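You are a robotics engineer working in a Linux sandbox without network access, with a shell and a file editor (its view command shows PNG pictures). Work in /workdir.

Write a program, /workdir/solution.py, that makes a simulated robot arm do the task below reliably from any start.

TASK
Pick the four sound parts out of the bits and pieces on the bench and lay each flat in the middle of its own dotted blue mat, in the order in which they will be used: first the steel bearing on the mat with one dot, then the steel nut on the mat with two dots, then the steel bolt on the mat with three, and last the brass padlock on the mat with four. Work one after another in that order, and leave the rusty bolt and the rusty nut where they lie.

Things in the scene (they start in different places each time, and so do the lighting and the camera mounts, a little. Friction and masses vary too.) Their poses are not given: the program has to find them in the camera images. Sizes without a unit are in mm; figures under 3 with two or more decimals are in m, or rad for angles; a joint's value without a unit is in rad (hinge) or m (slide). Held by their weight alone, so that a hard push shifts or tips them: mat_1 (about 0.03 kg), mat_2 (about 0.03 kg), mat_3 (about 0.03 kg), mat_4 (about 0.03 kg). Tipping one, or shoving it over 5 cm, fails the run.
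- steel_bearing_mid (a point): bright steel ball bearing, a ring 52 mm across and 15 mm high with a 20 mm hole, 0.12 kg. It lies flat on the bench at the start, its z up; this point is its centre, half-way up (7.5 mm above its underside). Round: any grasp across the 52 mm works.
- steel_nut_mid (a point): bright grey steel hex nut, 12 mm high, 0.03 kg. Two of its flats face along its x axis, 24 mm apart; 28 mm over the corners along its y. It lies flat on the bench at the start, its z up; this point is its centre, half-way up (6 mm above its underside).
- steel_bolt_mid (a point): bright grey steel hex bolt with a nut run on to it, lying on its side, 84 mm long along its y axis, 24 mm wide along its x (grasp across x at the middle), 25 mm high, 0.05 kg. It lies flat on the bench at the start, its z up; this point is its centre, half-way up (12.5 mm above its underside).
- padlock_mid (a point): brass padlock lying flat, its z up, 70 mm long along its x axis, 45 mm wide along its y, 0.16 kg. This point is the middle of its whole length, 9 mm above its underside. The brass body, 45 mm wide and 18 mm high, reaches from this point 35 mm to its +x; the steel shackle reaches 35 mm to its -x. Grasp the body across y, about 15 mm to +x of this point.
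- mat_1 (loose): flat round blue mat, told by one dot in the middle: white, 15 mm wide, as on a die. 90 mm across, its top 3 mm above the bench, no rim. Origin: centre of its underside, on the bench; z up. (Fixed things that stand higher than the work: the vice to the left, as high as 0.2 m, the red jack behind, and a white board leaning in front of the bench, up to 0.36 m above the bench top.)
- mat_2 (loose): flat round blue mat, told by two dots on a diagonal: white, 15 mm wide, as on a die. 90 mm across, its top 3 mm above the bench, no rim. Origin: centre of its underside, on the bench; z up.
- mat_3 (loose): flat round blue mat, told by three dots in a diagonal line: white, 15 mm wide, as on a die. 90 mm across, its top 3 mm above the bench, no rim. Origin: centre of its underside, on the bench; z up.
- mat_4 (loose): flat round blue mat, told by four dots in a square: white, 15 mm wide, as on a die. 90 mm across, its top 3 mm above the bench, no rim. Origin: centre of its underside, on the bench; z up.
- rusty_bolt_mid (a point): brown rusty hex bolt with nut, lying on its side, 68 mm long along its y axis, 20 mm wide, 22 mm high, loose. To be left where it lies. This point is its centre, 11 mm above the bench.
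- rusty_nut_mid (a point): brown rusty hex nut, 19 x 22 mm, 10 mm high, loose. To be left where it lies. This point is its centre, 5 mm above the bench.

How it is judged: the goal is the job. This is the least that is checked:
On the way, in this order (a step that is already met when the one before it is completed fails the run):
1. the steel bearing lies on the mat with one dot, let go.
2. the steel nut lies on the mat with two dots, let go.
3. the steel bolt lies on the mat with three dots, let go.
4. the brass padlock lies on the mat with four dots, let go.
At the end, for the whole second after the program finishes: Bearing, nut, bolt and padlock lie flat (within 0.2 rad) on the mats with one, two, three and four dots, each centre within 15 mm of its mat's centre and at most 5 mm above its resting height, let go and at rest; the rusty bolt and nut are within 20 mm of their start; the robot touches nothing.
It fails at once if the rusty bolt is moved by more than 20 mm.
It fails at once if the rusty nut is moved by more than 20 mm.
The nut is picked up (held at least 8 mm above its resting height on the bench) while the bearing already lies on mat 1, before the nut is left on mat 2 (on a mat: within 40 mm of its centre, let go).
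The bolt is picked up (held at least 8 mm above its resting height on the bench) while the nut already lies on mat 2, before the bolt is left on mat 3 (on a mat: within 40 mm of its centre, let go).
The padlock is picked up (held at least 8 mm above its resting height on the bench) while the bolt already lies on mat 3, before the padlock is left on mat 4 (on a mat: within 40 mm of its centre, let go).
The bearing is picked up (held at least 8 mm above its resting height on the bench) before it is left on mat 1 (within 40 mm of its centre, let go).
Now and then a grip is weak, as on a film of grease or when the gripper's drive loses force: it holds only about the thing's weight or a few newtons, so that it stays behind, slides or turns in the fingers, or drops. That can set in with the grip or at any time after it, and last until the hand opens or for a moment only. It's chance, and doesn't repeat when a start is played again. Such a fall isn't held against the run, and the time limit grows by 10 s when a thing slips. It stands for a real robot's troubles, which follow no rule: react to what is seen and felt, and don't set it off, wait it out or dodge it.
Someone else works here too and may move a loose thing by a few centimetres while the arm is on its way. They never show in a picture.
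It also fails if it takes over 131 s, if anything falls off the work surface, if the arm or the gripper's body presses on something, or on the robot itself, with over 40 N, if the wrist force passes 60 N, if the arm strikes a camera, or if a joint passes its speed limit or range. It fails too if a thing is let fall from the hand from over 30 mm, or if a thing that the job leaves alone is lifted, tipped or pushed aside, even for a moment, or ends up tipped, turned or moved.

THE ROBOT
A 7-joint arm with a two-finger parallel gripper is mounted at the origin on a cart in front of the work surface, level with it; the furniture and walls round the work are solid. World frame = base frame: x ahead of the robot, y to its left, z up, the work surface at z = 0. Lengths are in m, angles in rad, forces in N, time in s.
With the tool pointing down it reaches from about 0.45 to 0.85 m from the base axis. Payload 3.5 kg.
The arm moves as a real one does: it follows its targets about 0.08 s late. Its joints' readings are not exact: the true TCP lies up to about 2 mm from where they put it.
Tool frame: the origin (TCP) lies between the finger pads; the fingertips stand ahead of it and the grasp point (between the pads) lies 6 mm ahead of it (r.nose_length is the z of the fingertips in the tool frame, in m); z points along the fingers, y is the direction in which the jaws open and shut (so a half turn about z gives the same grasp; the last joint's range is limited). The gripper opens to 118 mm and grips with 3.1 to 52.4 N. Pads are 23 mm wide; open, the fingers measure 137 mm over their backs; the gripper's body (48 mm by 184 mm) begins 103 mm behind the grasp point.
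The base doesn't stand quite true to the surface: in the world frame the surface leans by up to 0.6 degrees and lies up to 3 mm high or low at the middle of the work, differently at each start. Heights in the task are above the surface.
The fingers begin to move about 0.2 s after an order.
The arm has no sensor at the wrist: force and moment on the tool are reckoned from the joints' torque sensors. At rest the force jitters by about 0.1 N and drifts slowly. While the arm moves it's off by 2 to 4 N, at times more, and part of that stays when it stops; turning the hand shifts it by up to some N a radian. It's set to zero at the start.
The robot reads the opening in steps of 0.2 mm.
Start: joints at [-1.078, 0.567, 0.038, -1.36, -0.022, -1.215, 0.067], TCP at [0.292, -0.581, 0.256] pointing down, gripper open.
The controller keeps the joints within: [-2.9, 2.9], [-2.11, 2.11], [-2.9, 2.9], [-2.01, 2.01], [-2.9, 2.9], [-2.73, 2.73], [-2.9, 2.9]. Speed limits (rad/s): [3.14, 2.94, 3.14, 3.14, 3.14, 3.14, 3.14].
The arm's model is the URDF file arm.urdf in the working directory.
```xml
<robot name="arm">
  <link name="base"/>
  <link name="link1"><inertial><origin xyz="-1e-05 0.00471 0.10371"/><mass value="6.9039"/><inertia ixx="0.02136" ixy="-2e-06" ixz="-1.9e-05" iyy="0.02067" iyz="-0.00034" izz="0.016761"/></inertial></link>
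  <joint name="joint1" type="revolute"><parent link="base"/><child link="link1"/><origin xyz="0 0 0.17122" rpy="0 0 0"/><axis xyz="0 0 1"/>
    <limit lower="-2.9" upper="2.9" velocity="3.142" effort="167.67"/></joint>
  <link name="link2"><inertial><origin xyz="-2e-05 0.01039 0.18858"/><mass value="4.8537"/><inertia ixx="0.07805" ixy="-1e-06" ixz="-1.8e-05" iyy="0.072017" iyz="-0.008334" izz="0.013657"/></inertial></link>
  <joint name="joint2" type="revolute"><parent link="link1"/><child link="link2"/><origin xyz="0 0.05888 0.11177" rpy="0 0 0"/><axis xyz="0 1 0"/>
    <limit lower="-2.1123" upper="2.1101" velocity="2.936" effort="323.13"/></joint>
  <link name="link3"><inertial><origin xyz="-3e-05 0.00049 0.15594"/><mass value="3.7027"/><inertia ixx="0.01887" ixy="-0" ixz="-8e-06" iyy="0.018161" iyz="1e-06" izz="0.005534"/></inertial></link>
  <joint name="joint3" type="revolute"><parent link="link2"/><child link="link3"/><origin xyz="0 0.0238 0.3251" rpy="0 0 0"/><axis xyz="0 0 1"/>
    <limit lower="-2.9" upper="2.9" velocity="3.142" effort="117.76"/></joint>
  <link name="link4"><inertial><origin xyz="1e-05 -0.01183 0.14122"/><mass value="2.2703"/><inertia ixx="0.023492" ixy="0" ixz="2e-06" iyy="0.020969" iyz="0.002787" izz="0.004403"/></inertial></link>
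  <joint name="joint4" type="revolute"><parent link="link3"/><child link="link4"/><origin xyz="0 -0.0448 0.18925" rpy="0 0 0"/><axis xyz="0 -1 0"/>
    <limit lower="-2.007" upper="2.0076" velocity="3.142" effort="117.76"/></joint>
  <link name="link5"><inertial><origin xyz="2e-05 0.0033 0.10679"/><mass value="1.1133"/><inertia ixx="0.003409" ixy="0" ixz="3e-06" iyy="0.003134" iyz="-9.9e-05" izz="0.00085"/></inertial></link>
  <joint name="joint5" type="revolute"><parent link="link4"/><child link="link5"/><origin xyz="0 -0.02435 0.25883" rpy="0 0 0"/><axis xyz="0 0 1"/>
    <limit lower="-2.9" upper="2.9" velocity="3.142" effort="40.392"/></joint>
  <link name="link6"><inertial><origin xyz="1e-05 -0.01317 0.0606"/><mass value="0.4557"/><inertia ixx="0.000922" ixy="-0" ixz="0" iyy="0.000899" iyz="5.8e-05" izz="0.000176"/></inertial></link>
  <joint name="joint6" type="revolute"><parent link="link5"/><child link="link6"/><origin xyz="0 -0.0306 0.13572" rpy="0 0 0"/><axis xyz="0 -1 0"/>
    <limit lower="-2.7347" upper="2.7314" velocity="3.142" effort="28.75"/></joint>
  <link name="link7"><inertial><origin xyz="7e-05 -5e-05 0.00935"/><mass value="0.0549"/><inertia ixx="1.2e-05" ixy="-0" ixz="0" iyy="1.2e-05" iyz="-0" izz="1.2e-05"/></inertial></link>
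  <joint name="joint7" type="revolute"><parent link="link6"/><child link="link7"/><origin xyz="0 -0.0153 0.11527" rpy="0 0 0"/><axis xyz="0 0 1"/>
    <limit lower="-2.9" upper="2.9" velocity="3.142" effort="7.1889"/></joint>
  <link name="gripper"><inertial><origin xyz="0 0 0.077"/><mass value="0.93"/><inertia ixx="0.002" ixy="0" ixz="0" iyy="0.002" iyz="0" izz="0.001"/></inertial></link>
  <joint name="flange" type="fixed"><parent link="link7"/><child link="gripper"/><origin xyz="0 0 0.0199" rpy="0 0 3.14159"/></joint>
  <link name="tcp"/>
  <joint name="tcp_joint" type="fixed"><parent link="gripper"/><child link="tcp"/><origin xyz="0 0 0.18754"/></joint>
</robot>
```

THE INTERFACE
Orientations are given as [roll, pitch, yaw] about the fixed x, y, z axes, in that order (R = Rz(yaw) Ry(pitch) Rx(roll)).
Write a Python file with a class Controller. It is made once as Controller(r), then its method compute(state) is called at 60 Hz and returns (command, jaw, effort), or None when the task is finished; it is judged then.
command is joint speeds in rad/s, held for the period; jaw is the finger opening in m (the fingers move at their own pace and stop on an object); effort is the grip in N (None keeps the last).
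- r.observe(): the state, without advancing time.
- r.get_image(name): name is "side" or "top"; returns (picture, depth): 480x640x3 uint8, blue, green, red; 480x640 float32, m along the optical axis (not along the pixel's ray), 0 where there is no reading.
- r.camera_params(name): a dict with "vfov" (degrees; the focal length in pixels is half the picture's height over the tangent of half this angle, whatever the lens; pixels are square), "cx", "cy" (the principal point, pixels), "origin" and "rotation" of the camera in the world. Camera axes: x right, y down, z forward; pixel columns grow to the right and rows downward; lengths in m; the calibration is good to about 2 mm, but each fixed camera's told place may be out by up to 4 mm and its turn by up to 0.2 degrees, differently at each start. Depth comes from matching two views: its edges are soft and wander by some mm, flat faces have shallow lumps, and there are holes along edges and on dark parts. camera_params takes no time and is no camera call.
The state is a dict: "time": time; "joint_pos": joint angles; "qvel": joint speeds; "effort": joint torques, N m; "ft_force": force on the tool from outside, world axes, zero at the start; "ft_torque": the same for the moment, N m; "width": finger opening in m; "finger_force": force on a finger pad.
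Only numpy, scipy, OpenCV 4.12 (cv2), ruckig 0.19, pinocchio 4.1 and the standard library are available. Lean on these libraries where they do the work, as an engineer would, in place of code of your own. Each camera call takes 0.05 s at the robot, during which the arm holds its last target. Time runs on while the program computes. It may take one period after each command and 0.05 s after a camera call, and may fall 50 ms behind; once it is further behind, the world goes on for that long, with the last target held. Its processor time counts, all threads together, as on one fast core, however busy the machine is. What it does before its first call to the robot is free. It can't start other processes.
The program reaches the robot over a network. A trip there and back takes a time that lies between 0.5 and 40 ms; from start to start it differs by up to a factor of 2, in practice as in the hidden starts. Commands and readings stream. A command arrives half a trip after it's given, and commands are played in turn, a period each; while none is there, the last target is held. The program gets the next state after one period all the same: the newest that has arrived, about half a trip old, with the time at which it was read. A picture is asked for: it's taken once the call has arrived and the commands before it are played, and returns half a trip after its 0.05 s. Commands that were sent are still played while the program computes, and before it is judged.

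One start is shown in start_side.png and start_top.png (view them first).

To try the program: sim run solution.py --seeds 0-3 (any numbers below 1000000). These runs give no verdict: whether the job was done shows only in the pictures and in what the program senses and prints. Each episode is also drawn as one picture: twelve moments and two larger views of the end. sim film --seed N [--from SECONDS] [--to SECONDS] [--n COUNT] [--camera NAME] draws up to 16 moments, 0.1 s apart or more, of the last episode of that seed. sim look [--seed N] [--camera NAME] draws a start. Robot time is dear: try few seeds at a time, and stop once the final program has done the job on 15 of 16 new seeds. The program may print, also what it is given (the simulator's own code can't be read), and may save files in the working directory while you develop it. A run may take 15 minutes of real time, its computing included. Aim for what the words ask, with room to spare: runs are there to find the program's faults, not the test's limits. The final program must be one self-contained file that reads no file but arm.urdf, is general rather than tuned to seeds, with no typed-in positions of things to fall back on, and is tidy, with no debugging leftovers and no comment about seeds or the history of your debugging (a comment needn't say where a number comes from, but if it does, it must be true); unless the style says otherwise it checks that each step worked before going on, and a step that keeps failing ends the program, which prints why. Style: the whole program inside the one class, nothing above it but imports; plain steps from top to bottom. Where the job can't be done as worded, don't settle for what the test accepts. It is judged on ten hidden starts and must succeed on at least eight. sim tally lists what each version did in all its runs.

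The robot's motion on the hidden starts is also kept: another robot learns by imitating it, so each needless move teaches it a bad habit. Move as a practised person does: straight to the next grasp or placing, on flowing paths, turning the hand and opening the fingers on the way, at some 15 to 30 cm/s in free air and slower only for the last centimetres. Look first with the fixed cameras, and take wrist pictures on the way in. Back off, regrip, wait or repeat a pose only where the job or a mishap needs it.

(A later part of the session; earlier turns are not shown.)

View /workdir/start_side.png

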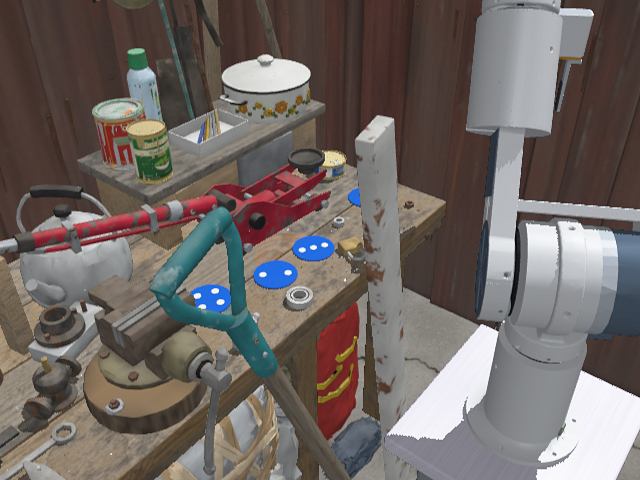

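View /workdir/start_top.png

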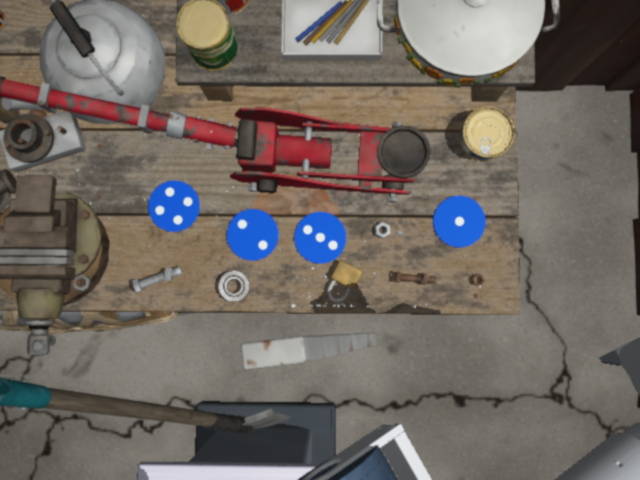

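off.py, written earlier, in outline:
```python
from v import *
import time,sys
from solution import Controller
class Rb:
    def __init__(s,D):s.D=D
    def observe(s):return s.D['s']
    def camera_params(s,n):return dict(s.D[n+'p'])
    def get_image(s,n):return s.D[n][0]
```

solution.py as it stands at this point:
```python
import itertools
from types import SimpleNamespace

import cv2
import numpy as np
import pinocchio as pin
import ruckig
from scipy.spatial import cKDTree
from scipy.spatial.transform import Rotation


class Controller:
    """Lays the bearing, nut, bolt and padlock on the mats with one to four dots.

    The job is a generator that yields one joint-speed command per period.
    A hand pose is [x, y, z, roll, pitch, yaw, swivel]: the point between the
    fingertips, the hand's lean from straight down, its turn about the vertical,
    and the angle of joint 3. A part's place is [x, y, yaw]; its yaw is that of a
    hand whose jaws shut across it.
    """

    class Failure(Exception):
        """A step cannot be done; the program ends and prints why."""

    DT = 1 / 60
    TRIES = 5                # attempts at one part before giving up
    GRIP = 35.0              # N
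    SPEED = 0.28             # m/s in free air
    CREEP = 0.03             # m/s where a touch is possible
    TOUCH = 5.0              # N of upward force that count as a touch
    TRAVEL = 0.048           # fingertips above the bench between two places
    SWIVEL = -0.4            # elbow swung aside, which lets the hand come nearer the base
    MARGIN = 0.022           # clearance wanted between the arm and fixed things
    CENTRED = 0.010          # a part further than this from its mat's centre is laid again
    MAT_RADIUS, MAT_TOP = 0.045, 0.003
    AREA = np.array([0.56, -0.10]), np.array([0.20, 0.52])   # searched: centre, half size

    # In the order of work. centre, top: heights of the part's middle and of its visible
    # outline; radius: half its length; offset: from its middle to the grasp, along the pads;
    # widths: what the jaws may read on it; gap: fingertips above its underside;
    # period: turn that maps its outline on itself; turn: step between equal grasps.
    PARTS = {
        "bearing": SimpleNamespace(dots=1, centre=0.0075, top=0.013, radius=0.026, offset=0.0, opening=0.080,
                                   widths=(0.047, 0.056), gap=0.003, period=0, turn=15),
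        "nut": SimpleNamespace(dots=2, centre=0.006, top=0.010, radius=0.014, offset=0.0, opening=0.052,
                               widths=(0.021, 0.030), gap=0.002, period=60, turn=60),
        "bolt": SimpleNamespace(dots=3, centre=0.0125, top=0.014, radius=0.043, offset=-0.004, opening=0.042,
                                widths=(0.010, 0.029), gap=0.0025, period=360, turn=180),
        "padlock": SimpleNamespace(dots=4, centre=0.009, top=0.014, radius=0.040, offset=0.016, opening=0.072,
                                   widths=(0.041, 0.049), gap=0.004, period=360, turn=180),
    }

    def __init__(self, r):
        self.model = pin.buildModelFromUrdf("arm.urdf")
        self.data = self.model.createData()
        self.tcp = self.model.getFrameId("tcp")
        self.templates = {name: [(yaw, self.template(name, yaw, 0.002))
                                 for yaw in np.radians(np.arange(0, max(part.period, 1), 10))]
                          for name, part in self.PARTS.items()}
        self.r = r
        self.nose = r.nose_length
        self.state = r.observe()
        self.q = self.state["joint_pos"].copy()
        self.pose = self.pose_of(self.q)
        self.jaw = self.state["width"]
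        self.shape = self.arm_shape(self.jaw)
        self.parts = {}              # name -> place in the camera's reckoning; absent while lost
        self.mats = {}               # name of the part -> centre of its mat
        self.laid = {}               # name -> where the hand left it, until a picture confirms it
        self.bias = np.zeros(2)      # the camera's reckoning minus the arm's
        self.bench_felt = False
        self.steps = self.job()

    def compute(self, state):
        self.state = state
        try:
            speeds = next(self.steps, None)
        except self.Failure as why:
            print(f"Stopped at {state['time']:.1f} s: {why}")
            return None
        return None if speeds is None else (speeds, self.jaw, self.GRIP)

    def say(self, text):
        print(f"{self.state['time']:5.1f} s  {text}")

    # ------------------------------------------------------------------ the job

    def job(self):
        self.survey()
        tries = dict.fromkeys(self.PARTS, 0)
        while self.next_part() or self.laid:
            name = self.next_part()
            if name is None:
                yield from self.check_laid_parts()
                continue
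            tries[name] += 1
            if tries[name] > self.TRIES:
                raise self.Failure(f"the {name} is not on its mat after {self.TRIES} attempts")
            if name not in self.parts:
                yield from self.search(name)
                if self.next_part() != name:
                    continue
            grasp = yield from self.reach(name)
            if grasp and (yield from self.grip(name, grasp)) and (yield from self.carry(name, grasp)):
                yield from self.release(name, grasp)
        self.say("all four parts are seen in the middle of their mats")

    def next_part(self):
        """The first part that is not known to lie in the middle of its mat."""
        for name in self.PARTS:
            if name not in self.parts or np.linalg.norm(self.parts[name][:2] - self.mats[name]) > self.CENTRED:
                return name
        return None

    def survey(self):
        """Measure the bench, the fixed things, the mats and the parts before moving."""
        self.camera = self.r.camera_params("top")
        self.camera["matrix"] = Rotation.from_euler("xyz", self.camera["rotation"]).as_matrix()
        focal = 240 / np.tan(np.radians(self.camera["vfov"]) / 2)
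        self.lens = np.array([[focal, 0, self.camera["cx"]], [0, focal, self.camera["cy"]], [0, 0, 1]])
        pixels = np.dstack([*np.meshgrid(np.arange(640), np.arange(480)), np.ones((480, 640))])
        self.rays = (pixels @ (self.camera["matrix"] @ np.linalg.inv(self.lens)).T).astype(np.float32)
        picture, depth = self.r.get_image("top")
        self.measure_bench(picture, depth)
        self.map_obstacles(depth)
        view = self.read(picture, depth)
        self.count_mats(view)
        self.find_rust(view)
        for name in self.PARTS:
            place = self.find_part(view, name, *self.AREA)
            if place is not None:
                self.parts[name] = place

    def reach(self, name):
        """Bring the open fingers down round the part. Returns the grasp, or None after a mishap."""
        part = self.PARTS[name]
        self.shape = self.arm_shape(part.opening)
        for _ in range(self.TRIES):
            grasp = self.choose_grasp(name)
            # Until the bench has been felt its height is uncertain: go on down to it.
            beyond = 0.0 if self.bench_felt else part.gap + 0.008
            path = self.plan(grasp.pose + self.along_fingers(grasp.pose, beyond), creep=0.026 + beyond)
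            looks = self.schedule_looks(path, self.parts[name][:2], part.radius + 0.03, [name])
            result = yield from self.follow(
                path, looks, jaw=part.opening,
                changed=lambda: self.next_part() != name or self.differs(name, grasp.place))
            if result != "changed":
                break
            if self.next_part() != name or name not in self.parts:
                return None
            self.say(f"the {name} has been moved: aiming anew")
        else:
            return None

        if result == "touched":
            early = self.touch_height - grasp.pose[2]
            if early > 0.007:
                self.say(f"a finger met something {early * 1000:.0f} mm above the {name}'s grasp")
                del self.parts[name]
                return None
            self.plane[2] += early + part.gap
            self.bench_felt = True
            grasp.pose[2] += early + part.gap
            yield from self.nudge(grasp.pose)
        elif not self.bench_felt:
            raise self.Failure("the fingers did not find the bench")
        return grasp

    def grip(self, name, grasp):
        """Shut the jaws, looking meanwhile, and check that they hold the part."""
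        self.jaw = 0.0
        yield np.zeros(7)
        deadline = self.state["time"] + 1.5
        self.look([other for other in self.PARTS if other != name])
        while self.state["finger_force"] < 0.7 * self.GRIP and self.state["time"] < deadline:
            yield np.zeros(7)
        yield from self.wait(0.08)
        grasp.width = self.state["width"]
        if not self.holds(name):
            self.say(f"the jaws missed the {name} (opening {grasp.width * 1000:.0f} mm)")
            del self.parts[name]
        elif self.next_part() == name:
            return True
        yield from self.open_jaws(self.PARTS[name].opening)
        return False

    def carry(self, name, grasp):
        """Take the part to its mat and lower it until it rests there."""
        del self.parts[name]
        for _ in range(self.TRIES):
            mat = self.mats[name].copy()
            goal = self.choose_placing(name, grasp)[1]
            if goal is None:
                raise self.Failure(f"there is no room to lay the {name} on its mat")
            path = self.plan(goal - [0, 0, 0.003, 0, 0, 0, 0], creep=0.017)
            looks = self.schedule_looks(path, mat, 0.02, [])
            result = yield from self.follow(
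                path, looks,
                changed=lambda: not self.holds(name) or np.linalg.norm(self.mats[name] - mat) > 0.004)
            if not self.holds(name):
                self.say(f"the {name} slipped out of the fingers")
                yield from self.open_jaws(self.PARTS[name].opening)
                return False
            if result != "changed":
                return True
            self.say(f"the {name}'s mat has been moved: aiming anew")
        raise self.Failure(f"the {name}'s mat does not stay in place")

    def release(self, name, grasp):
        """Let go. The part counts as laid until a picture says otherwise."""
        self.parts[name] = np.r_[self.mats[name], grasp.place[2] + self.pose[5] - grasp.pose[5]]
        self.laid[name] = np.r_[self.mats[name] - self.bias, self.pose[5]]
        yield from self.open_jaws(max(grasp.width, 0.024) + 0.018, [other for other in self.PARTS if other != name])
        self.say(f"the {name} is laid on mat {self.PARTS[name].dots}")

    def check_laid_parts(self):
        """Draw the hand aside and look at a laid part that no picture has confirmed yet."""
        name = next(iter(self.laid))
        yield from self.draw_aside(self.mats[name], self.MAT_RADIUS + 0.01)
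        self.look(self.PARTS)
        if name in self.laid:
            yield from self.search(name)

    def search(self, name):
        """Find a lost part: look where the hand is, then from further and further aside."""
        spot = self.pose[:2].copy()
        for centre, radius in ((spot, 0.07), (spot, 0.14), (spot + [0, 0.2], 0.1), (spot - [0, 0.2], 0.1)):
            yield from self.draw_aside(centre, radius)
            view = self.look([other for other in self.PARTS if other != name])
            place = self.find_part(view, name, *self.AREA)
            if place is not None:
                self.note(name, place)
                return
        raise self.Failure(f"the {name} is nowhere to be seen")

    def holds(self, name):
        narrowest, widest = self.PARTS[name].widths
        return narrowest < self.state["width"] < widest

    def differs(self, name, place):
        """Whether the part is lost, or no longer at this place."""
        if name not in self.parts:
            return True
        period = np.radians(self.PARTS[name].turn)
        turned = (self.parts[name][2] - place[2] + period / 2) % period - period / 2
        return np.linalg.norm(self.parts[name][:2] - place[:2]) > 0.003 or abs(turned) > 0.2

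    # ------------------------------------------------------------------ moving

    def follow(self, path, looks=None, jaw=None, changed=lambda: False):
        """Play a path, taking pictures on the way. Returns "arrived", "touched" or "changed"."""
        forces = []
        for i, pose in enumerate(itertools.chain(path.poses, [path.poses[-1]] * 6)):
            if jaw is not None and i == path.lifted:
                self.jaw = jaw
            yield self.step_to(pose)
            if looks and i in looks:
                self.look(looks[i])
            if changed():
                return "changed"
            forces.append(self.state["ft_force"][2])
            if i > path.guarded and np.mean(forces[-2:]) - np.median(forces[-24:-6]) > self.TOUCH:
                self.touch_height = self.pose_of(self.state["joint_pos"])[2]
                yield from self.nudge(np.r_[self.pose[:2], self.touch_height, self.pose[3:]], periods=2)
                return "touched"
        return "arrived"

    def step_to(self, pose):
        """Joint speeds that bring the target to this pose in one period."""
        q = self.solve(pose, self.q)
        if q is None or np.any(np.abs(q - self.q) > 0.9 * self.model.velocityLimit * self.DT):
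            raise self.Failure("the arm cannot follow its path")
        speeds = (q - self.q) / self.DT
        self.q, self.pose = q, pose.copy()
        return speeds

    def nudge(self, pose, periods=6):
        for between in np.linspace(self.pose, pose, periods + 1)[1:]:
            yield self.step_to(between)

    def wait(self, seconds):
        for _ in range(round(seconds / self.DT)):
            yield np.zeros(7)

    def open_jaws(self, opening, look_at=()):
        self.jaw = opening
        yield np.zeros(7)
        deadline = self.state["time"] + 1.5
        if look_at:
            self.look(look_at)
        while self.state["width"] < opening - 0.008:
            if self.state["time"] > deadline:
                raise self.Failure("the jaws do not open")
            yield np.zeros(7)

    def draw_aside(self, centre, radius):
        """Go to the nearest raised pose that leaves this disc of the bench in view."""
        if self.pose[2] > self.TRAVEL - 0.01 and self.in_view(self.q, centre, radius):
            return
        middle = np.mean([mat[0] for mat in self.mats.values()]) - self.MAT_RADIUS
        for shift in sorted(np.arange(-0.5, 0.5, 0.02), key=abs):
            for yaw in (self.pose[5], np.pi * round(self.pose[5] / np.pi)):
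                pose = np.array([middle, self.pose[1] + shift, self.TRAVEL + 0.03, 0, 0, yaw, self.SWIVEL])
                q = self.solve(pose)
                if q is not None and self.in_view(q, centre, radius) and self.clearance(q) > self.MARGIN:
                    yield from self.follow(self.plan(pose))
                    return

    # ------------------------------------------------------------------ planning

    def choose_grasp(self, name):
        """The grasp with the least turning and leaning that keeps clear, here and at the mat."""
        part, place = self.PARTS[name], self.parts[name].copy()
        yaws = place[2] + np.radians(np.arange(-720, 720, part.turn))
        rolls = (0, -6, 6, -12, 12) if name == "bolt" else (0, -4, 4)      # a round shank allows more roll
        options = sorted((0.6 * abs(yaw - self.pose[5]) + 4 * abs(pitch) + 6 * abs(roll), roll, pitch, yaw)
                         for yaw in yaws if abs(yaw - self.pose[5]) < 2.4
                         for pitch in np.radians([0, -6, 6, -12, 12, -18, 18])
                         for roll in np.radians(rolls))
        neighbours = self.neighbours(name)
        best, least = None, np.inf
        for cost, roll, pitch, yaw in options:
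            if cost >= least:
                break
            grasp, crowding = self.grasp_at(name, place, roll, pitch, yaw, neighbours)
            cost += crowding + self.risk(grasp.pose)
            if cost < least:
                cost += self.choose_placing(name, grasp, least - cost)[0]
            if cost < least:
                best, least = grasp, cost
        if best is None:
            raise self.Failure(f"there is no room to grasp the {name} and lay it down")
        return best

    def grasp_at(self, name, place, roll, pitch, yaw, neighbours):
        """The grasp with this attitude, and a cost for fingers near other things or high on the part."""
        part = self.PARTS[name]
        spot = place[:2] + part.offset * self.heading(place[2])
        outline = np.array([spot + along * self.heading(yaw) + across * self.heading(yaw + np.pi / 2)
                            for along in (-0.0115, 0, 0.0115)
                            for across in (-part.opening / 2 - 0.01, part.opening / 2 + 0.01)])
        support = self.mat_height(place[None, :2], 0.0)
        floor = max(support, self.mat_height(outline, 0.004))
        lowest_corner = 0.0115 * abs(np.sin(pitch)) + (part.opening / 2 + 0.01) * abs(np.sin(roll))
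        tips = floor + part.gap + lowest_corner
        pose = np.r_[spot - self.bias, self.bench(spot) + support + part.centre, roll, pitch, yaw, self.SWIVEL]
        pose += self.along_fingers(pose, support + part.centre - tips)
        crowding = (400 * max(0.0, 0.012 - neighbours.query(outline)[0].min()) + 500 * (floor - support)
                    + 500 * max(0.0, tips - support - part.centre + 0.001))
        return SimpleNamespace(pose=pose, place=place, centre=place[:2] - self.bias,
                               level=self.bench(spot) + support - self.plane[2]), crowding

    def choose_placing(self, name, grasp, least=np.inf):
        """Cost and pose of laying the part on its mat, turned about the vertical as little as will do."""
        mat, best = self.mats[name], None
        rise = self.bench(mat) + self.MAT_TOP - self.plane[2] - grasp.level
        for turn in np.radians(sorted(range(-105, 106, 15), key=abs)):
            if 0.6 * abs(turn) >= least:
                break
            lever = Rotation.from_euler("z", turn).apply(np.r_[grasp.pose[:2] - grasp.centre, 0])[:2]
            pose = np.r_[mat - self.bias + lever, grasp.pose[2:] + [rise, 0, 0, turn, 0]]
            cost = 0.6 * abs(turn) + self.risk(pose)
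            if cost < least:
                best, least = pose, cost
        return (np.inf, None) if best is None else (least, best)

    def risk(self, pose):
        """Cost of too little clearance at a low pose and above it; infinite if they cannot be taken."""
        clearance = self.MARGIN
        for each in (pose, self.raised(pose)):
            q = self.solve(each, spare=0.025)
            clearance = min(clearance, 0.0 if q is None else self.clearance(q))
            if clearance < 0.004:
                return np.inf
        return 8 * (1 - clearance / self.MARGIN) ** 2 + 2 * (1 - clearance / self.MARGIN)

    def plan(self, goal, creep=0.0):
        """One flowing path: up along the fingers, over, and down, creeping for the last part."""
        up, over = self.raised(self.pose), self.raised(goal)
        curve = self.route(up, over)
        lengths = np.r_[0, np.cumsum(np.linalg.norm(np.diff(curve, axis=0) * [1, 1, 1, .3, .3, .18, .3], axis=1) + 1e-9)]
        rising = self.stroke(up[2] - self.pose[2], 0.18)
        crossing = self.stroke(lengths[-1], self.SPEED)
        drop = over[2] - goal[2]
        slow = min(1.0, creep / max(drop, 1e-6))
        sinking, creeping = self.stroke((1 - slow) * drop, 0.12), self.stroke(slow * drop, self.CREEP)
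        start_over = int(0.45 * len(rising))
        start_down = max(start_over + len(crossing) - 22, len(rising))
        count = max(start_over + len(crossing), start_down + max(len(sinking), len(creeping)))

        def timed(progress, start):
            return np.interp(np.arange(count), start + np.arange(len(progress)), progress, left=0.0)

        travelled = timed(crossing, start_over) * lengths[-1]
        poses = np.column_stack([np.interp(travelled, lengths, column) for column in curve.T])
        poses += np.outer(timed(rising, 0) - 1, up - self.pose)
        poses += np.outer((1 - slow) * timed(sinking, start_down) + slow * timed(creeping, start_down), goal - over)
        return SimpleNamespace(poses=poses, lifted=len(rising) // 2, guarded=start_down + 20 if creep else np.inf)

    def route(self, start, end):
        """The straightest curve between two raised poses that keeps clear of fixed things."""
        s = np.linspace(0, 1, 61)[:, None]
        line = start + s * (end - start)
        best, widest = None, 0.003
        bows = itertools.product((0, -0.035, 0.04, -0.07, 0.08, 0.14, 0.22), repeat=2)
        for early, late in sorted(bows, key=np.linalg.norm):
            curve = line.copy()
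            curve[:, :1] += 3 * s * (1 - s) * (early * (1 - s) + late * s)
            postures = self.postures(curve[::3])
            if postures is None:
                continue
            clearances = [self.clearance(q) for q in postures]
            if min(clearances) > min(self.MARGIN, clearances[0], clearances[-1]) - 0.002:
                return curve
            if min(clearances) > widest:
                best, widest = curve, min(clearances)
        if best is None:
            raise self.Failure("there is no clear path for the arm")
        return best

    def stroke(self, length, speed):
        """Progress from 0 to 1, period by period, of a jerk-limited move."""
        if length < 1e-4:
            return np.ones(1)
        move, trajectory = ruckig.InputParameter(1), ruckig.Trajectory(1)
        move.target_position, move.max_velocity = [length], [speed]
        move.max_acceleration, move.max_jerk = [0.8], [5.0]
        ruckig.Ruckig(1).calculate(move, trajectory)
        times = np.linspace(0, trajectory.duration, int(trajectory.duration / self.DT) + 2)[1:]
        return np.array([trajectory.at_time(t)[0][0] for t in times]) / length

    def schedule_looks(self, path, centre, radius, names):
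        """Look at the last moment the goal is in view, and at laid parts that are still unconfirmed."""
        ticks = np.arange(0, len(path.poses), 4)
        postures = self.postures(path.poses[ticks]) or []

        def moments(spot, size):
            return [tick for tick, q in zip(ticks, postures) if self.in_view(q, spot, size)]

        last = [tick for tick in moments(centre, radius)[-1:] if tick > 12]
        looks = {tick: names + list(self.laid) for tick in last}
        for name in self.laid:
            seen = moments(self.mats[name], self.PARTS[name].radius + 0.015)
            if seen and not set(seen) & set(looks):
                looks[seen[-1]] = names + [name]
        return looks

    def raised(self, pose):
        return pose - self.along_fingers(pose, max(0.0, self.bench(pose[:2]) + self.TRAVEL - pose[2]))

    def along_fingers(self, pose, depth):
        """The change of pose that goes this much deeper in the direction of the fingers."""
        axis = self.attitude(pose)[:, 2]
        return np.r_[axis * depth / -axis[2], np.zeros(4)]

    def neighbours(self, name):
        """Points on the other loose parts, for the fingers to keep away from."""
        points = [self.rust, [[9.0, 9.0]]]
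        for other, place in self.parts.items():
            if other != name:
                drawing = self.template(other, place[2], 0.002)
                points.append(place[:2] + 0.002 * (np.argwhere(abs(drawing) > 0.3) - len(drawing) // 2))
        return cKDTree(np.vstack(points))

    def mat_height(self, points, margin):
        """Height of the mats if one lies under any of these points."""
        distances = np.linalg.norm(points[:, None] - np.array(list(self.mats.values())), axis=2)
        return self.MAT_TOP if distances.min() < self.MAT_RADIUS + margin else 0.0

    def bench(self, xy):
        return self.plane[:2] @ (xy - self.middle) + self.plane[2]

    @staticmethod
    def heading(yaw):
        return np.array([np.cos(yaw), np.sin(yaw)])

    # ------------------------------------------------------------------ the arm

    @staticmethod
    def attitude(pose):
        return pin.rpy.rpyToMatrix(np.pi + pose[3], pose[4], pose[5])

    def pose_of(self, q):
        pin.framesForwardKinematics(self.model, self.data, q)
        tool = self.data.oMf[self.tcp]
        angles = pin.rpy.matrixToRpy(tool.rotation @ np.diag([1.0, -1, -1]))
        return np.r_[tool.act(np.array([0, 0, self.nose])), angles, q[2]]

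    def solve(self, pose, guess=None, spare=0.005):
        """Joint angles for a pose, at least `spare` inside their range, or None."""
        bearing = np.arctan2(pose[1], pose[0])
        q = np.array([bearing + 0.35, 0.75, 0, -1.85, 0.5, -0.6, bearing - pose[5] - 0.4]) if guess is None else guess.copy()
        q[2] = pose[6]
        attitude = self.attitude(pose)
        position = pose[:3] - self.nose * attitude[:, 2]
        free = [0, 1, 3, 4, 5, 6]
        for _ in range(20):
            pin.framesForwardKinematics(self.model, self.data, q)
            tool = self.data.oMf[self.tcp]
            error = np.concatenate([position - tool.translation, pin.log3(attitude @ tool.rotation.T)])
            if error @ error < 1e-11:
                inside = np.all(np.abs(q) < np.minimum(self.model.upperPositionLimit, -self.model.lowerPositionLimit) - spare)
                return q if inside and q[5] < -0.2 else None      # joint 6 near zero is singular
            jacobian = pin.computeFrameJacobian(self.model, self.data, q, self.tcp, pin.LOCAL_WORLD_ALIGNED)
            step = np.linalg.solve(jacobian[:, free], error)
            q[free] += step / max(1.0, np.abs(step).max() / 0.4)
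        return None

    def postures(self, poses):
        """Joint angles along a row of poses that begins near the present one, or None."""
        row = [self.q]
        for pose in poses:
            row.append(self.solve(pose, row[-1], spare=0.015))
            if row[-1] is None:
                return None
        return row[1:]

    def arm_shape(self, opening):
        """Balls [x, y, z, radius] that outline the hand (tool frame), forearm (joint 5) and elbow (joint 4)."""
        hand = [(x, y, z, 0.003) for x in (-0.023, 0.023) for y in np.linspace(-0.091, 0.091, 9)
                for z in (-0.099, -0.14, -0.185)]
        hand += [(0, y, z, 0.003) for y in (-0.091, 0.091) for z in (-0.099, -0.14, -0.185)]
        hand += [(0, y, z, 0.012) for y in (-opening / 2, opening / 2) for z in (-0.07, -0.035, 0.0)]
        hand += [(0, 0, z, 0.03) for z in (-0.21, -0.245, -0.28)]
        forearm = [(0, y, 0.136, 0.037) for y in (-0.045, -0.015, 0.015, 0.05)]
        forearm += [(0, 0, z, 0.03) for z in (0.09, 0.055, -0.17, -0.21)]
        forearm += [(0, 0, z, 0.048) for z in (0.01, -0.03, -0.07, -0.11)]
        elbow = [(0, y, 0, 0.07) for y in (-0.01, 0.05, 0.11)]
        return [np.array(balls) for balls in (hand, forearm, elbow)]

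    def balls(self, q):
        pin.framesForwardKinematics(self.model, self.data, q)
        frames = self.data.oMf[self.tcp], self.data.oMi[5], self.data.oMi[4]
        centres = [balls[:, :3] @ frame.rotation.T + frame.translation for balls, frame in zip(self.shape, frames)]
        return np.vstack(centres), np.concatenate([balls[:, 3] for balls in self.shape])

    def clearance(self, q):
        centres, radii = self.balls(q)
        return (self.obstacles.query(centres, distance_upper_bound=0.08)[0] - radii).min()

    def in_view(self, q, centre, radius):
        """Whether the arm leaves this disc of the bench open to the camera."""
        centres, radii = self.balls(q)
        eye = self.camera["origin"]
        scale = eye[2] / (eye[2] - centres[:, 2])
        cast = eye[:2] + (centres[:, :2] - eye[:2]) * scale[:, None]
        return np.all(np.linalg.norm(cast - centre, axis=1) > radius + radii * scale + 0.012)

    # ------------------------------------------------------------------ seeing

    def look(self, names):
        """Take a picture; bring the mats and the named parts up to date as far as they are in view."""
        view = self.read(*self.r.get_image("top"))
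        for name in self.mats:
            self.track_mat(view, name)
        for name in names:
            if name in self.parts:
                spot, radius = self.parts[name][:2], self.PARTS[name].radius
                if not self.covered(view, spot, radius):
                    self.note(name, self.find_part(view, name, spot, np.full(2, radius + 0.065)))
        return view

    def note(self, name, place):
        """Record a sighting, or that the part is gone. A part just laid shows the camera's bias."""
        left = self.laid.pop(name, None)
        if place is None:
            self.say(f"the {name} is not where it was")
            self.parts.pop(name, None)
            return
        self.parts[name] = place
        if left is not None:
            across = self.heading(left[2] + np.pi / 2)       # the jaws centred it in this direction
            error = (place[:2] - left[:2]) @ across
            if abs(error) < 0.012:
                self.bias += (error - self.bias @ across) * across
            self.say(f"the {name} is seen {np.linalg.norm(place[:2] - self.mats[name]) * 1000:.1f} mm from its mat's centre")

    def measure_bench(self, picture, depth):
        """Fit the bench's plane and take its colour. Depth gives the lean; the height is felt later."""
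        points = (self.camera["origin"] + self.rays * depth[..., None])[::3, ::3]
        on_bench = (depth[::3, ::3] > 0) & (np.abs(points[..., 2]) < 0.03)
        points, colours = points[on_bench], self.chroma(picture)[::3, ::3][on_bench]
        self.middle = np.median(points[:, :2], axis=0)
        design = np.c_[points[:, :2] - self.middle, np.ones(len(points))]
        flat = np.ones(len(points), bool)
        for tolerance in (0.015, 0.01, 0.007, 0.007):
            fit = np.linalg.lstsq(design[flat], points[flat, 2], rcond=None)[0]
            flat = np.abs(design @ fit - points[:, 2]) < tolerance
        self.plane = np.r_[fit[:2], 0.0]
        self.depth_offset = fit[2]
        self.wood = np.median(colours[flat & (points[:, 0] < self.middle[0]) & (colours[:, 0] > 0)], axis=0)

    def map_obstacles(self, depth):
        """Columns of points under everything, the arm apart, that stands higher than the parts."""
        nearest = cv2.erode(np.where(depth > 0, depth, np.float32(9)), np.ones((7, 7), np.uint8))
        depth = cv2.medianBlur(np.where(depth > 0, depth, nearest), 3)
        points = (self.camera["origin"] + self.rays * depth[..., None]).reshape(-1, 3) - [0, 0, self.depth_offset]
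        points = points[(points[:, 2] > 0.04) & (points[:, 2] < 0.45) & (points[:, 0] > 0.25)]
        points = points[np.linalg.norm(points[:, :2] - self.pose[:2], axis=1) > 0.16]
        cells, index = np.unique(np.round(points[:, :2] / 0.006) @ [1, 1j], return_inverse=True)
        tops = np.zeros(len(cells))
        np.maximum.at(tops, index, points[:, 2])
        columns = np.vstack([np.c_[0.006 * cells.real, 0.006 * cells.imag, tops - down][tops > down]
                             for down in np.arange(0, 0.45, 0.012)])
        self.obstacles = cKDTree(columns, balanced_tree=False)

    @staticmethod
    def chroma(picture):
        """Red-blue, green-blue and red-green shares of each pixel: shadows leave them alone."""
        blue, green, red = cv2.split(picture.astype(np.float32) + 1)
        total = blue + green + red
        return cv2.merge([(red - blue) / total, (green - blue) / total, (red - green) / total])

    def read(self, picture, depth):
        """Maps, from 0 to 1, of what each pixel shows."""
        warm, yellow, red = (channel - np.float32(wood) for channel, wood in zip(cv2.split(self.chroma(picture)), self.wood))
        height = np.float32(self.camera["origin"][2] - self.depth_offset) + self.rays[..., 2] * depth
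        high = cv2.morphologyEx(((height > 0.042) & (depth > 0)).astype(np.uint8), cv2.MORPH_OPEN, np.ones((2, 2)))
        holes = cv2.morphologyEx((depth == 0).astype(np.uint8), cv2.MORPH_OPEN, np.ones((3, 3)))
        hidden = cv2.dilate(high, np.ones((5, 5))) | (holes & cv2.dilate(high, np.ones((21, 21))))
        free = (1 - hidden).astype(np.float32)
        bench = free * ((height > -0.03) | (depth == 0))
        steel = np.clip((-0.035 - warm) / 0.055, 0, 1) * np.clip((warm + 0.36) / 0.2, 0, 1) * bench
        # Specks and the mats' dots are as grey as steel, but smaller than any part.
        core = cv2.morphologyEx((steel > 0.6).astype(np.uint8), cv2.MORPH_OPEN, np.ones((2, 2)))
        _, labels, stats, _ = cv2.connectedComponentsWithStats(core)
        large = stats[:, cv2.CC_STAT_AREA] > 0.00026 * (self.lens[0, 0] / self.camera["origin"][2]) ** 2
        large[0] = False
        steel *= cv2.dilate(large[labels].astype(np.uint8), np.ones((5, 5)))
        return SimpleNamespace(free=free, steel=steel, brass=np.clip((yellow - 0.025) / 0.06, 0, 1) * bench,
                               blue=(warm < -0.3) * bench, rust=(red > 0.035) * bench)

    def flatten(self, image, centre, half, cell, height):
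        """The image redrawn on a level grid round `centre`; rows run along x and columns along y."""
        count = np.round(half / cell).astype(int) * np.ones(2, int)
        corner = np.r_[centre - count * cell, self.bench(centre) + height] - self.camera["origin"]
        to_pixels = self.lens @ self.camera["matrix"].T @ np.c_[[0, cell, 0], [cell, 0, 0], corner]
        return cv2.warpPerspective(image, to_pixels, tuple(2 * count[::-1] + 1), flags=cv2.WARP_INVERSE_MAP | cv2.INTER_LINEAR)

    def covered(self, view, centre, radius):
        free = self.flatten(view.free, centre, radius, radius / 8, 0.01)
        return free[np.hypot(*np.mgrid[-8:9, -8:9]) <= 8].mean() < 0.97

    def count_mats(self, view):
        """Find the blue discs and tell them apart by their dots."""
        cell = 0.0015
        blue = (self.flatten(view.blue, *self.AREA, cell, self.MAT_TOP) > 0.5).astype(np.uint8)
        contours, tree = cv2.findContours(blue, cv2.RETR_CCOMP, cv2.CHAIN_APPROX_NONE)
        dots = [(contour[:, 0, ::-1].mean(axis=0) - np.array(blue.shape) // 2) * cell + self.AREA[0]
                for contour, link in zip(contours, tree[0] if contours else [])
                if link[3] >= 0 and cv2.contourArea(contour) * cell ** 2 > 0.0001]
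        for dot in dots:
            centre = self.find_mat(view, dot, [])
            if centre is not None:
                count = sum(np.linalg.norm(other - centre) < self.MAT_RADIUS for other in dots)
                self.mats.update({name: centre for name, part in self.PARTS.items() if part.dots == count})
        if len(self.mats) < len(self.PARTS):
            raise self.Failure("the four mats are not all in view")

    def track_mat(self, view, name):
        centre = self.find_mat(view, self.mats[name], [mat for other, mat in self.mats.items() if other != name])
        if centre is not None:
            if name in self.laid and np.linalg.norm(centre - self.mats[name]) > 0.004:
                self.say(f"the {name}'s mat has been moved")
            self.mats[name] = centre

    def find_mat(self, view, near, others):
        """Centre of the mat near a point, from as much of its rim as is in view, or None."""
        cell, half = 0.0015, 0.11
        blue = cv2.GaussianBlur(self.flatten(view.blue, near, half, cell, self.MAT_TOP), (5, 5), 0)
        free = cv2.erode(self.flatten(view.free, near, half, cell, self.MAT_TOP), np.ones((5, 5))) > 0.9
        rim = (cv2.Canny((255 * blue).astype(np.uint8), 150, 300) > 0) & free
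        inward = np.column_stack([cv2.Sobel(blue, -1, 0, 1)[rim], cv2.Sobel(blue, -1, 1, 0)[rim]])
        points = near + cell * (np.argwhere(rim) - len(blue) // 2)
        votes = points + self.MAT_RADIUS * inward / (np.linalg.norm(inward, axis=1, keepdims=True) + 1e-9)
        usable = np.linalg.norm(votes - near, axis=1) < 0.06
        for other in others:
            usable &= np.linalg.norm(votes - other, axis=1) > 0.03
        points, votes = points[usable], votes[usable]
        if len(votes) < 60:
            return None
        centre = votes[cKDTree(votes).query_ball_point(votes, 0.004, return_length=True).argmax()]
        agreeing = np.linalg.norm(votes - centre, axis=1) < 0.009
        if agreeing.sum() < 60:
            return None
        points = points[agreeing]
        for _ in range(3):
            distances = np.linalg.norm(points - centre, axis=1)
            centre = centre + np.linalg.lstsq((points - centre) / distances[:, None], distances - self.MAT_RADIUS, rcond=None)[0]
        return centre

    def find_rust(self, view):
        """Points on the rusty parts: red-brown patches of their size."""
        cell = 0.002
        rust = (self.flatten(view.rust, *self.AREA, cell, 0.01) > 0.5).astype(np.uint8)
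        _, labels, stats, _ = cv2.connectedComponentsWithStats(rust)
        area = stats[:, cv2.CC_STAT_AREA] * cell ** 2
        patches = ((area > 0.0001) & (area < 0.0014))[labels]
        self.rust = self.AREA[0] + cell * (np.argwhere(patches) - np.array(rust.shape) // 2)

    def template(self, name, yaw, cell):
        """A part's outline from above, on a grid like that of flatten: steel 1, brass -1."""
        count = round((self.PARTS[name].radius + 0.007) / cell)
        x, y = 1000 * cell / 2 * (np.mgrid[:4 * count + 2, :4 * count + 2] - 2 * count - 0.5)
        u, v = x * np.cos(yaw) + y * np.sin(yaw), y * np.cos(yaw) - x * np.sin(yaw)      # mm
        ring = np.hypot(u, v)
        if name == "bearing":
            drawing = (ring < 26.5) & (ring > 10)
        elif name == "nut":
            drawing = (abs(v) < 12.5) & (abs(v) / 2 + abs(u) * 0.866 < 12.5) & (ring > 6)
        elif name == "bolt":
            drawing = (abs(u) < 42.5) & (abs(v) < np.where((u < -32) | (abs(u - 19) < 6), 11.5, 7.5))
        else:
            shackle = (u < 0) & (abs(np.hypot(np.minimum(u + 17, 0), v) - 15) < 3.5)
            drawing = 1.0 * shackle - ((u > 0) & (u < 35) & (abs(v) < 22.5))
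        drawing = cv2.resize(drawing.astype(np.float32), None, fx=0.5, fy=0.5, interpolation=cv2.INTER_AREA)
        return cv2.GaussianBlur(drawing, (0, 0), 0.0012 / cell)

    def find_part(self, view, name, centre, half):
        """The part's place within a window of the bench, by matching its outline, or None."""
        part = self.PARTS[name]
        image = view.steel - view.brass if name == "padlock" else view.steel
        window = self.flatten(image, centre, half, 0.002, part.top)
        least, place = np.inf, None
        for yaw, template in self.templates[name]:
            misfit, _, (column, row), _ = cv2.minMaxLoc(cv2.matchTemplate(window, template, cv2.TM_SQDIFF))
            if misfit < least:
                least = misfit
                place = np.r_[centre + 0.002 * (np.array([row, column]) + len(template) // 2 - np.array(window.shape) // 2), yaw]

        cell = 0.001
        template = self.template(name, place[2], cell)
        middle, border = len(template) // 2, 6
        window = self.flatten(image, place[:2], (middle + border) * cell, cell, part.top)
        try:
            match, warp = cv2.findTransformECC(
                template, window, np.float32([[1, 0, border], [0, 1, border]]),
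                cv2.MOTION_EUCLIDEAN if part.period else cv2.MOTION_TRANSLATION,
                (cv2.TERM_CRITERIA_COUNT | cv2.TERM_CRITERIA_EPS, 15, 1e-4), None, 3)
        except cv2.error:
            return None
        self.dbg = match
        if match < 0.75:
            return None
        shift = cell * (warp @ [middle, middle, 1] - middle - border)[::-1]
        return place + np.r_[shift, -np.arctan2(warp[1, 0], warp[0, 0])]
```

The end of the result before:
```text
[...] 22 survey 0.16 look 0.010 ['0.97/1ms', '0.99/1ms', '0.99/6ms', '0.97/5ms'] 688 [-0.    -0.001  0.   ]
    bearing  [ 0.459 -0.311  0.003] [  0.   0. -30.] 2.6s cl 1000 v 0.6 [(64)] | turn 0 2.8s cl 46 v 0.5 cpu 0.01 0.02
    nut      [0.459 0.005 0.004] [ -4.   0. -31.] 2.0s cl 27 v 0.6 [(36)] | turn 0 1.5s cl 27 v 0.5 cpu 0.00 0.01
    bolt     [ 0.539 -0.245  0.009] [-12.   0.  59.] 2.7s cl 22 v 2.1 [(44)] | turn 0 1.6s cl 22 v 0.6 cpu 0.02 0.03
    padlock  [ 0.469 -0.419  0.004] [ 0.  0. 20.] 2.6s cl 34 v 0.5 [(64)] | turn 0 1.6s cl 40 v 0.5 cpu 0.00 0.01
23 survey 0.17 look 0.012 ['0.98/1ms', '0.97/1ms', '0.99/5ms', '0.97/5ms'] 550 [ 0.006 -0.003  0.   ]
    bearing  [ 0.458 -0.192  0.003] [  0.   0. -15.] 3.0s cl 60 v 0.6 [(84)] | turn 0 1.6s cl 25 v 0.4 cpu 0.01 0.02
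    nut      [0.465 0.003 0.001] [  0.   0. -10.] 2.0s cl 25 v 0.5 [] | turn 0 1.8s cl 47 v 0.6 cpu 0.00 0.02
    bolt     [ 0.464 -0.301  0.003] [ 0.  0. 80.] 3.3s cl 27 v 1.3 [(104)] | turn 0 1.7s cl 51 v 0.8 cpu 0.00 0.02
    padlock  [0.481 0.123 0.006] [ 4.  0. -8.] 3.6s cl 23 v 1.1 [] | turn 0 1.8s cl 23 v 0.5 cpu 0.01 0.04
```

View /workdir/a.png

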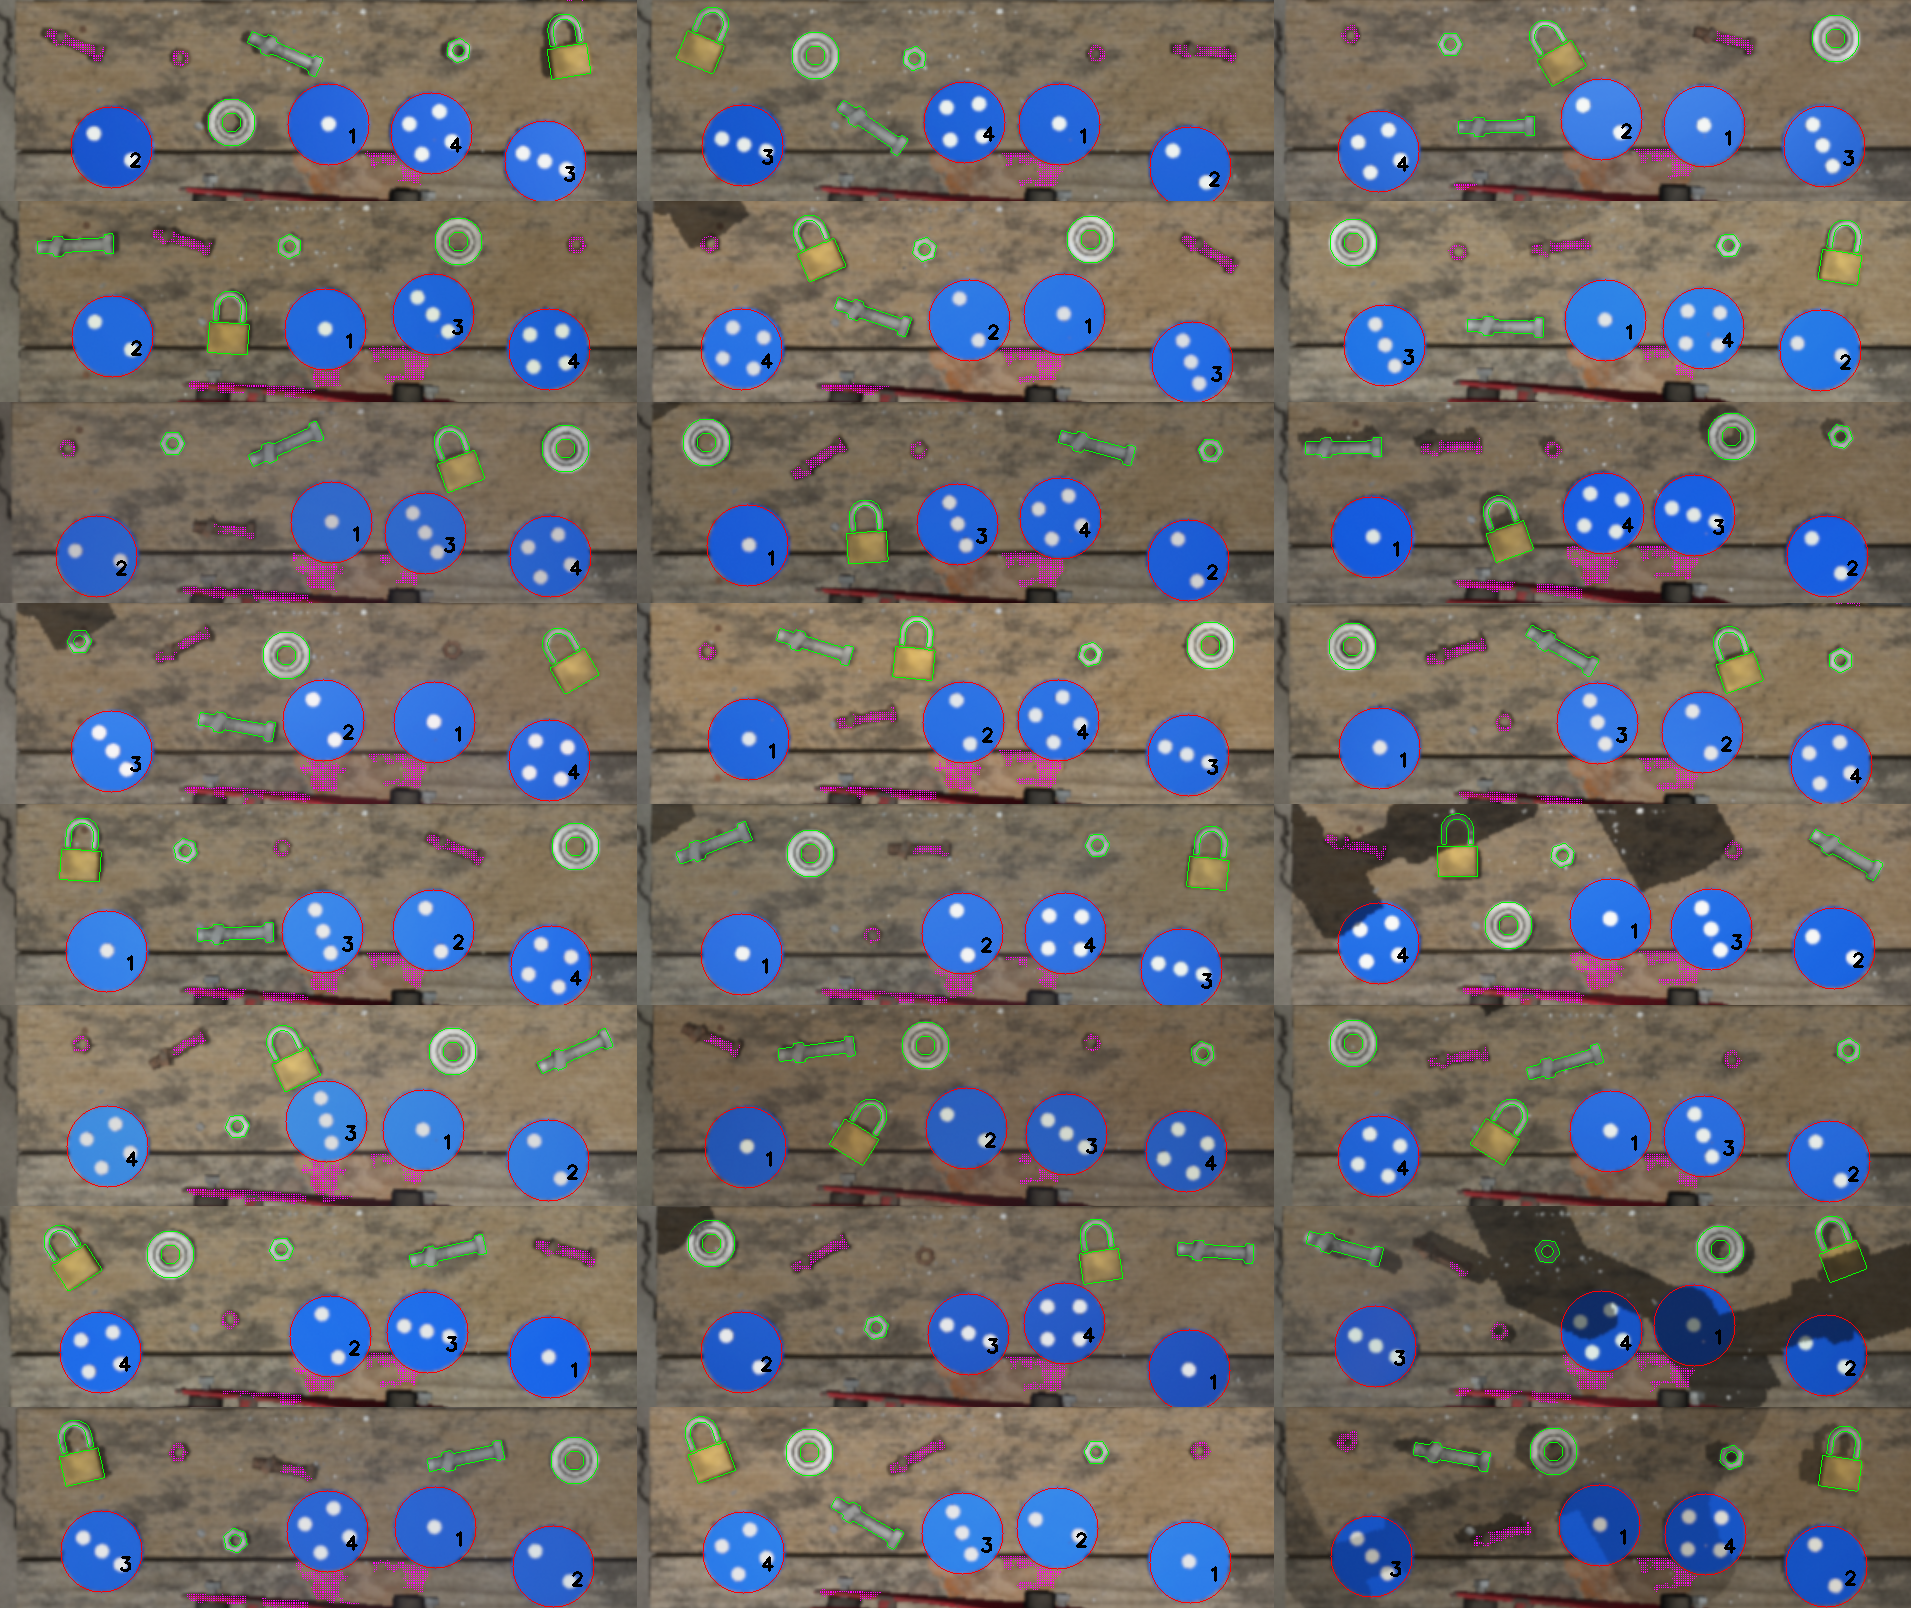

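```bash
cd /workdir; sed -i 's/rust=(red > 0.035)/rust=(red > 0.027)/' solution.py; mkdir -p L; cat > wrap.txt <<'E'

_Base=Controller
import pickle,time
class Controller(_Base):
    def __init__(s,r):
        s.L=[];s.I=[];s.ev=[]
        class P:
            nose_length=r.nose_length;observe=r.observe;camera_params=r.camera_params
            def get_image(_,n):
                x=r.get_image(n);s.I.append((s.state['time'],n,x,s.q.copy()));return x
        super().__init__(P())
    def look(s,names):
        a={k:v.copy() for k,v in s.parts.items()};m={k:v.copy() for k,v in s.mats.items()}
        v=super().look(names)
        for k in a:
            if k in s.parts and np.linalg.norm(a[k][:2]-s.parts[k][:2])>.004 : s.say(f'   [dbg] {k} {a[k].round(3)} -> {s.parts[k].round(3)} hand {s.pose[:3].round(3)}')
        for k in m:
            if np.linalg.norm(m[k]-s.mats[k])>.002 : s.say(f'   [dbg] mat {k} {m[k].round(3)} -> {s.mats[k].round(3)} hand {s.pose[:3].round(3)}')
        return v
    def follow(s,path,looks=None,*a,**k):
        r=yield from super().follow(path,looks,*a,**k)
        s.ev.append((s.state['time'],r,(s.pose[2]-path.poses[-1][2])*1e3,list(looks or []),s.state['width']))
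        return r
    def compute(s,st):
        o=super().compute(st)
        s.L.append((st,s.pose.copy(),s.jaw))
        if o is None:
            f='L/%d.pk'%(time.time_ns()%10**9)
            print(f,'bias',(s.bias*1e3).round(1),'plane',s.plane.round(4),' | '.join('%.1f %s %.1f w%.0f'%(e[0],e[1][0],e[2],e[4]*1e3) for e in s.ev))
            pickle.dump((s.L,s.I,s.ev,s.camera),open(f,'wb'))
        return o
E
cat > go.sh <<'E'
cat solution.py wrap.txt > dev.py; sim run dev.py --seeds $1
E
cat > pl.py <<'E'
import sys,pickle,numpy as np,cv2
from off import *
L,I,ev,cam=pickle.load(open(sys.argv[1],'rb'));c=Controller(Rb({'s':L[0][0]}))
t=np.array([l[0]['time'] for l in L]);P=np.array([c.pose_of(l[0]['joint_pos']) for l in L])
v=np.r_[0,np.linalg.norm(np.diff(P[:,:3],axis=0),axis=1)/np.maximum(np.diff(t),1e-3)]
t0,t1=(float(sys.argv[2]),float(sys.argv[3])) if len(sys.argv)>2 else (0,t[-1])
S=[('z mm',[P[:,2]*1e3,[l[1][2]*1e3 for l in L]],-10,70),('v',[v],0,.5),('F',[[l[0]['ft_force'][k] for l in L] for k in (2,0,1)],-15,25),('w,ff',[[l[0]['width']*1e3 for l in L],[l[0]['finger_force'] for l in L]],0,90)]
A=np.full((1000,1900,3),255,'u1')
for s in range(int(t0),int(t1)+1): x=int((s-t0)/(t1-t0)*1900);A[:,max(0,min(x,1899))]=220;cv2.putText(A,str(s),(x,995),0,.4,(0,0,0))
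for k,(n,ys,lo,hi) in enumerate(S):
    cv2.putText(A,'%s %g..%g'%(n,lo,hi),(0,k*250+15),0,.5,(0,0,0));A[k*250]=0;A[min(999,int(k*250+250*hi/(hi-lo)))]=180
    for y,col in zip(ys,[(0,0,255),(255,0,0),(0,160,0)]): cv2.polylines(A,[np.c_[(t-t0)/(t1-t0)*1900,k*250+250*np.clip((hi-np.array(y))/(hi-lo),0,1)].astype('i4')],False,col)
cv2.imwrite('a.png',A)
ims=[]
for tt,n,x,q in I: im=x[0][130:370].copy();cv2.putText(im,'%.1f'%tt,(5,20),0,.7,(0,255,255),2);ims.append(im)
while len(ims)%3: ims.append(ims[0]*0)
cv2.imwrite('b.png',np.vstack([np.hstack(ims[i:i+3]) for i in range(0,len(ims),3)]))
E
sh go.sh 0-1
```

```text
seed 0: stopped at 0.00 s: the program stopped with an error, or used up its computing time (0.0 s)
  peaks (forces smoothed over 0.04 s; joint_speed as a share of its limit): {'wrist_N': 0.0, 'joint_speed': 0.0}
  printed:
    Traceback (most recent call last):
      File "/workdir/dev.py", line 757, in __init__
        super().__init__(P())
        ~~~~~~~~~~~~~~~~^^^^^
      File "/workdir/dev.py", line 62, in __init__
        self.state = r.observe()
                     ~~~~~~~~~^^
    TypeError: make.<locals>.<lambda>() takes 0 positional arguments but 1 was given
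seed 1: stopped at 0.00 s: the program stopped with an error, or used up its computing time (0.0 s)
  peaks (forces smoothed over 0.04 s; joint_speed as a share of its limit): {'wrist_N': 0.0, 'joint_speed': 0.0}
  printed:
    Traceback (most recent call last):
      File "/workdir/dev.py", line 757, in __init__
        super().__init__(P())
        ~~~~~~~~~~~~~~~~^^^^^
      File "/workdir/dev.py", line 62, in __init__
        self.state = r.observe()
                     ~~~~~~~~~^^
    TypeError: make.<locals>.<lambda>() takes 0 positional arguments but 1 was given
2 run
```

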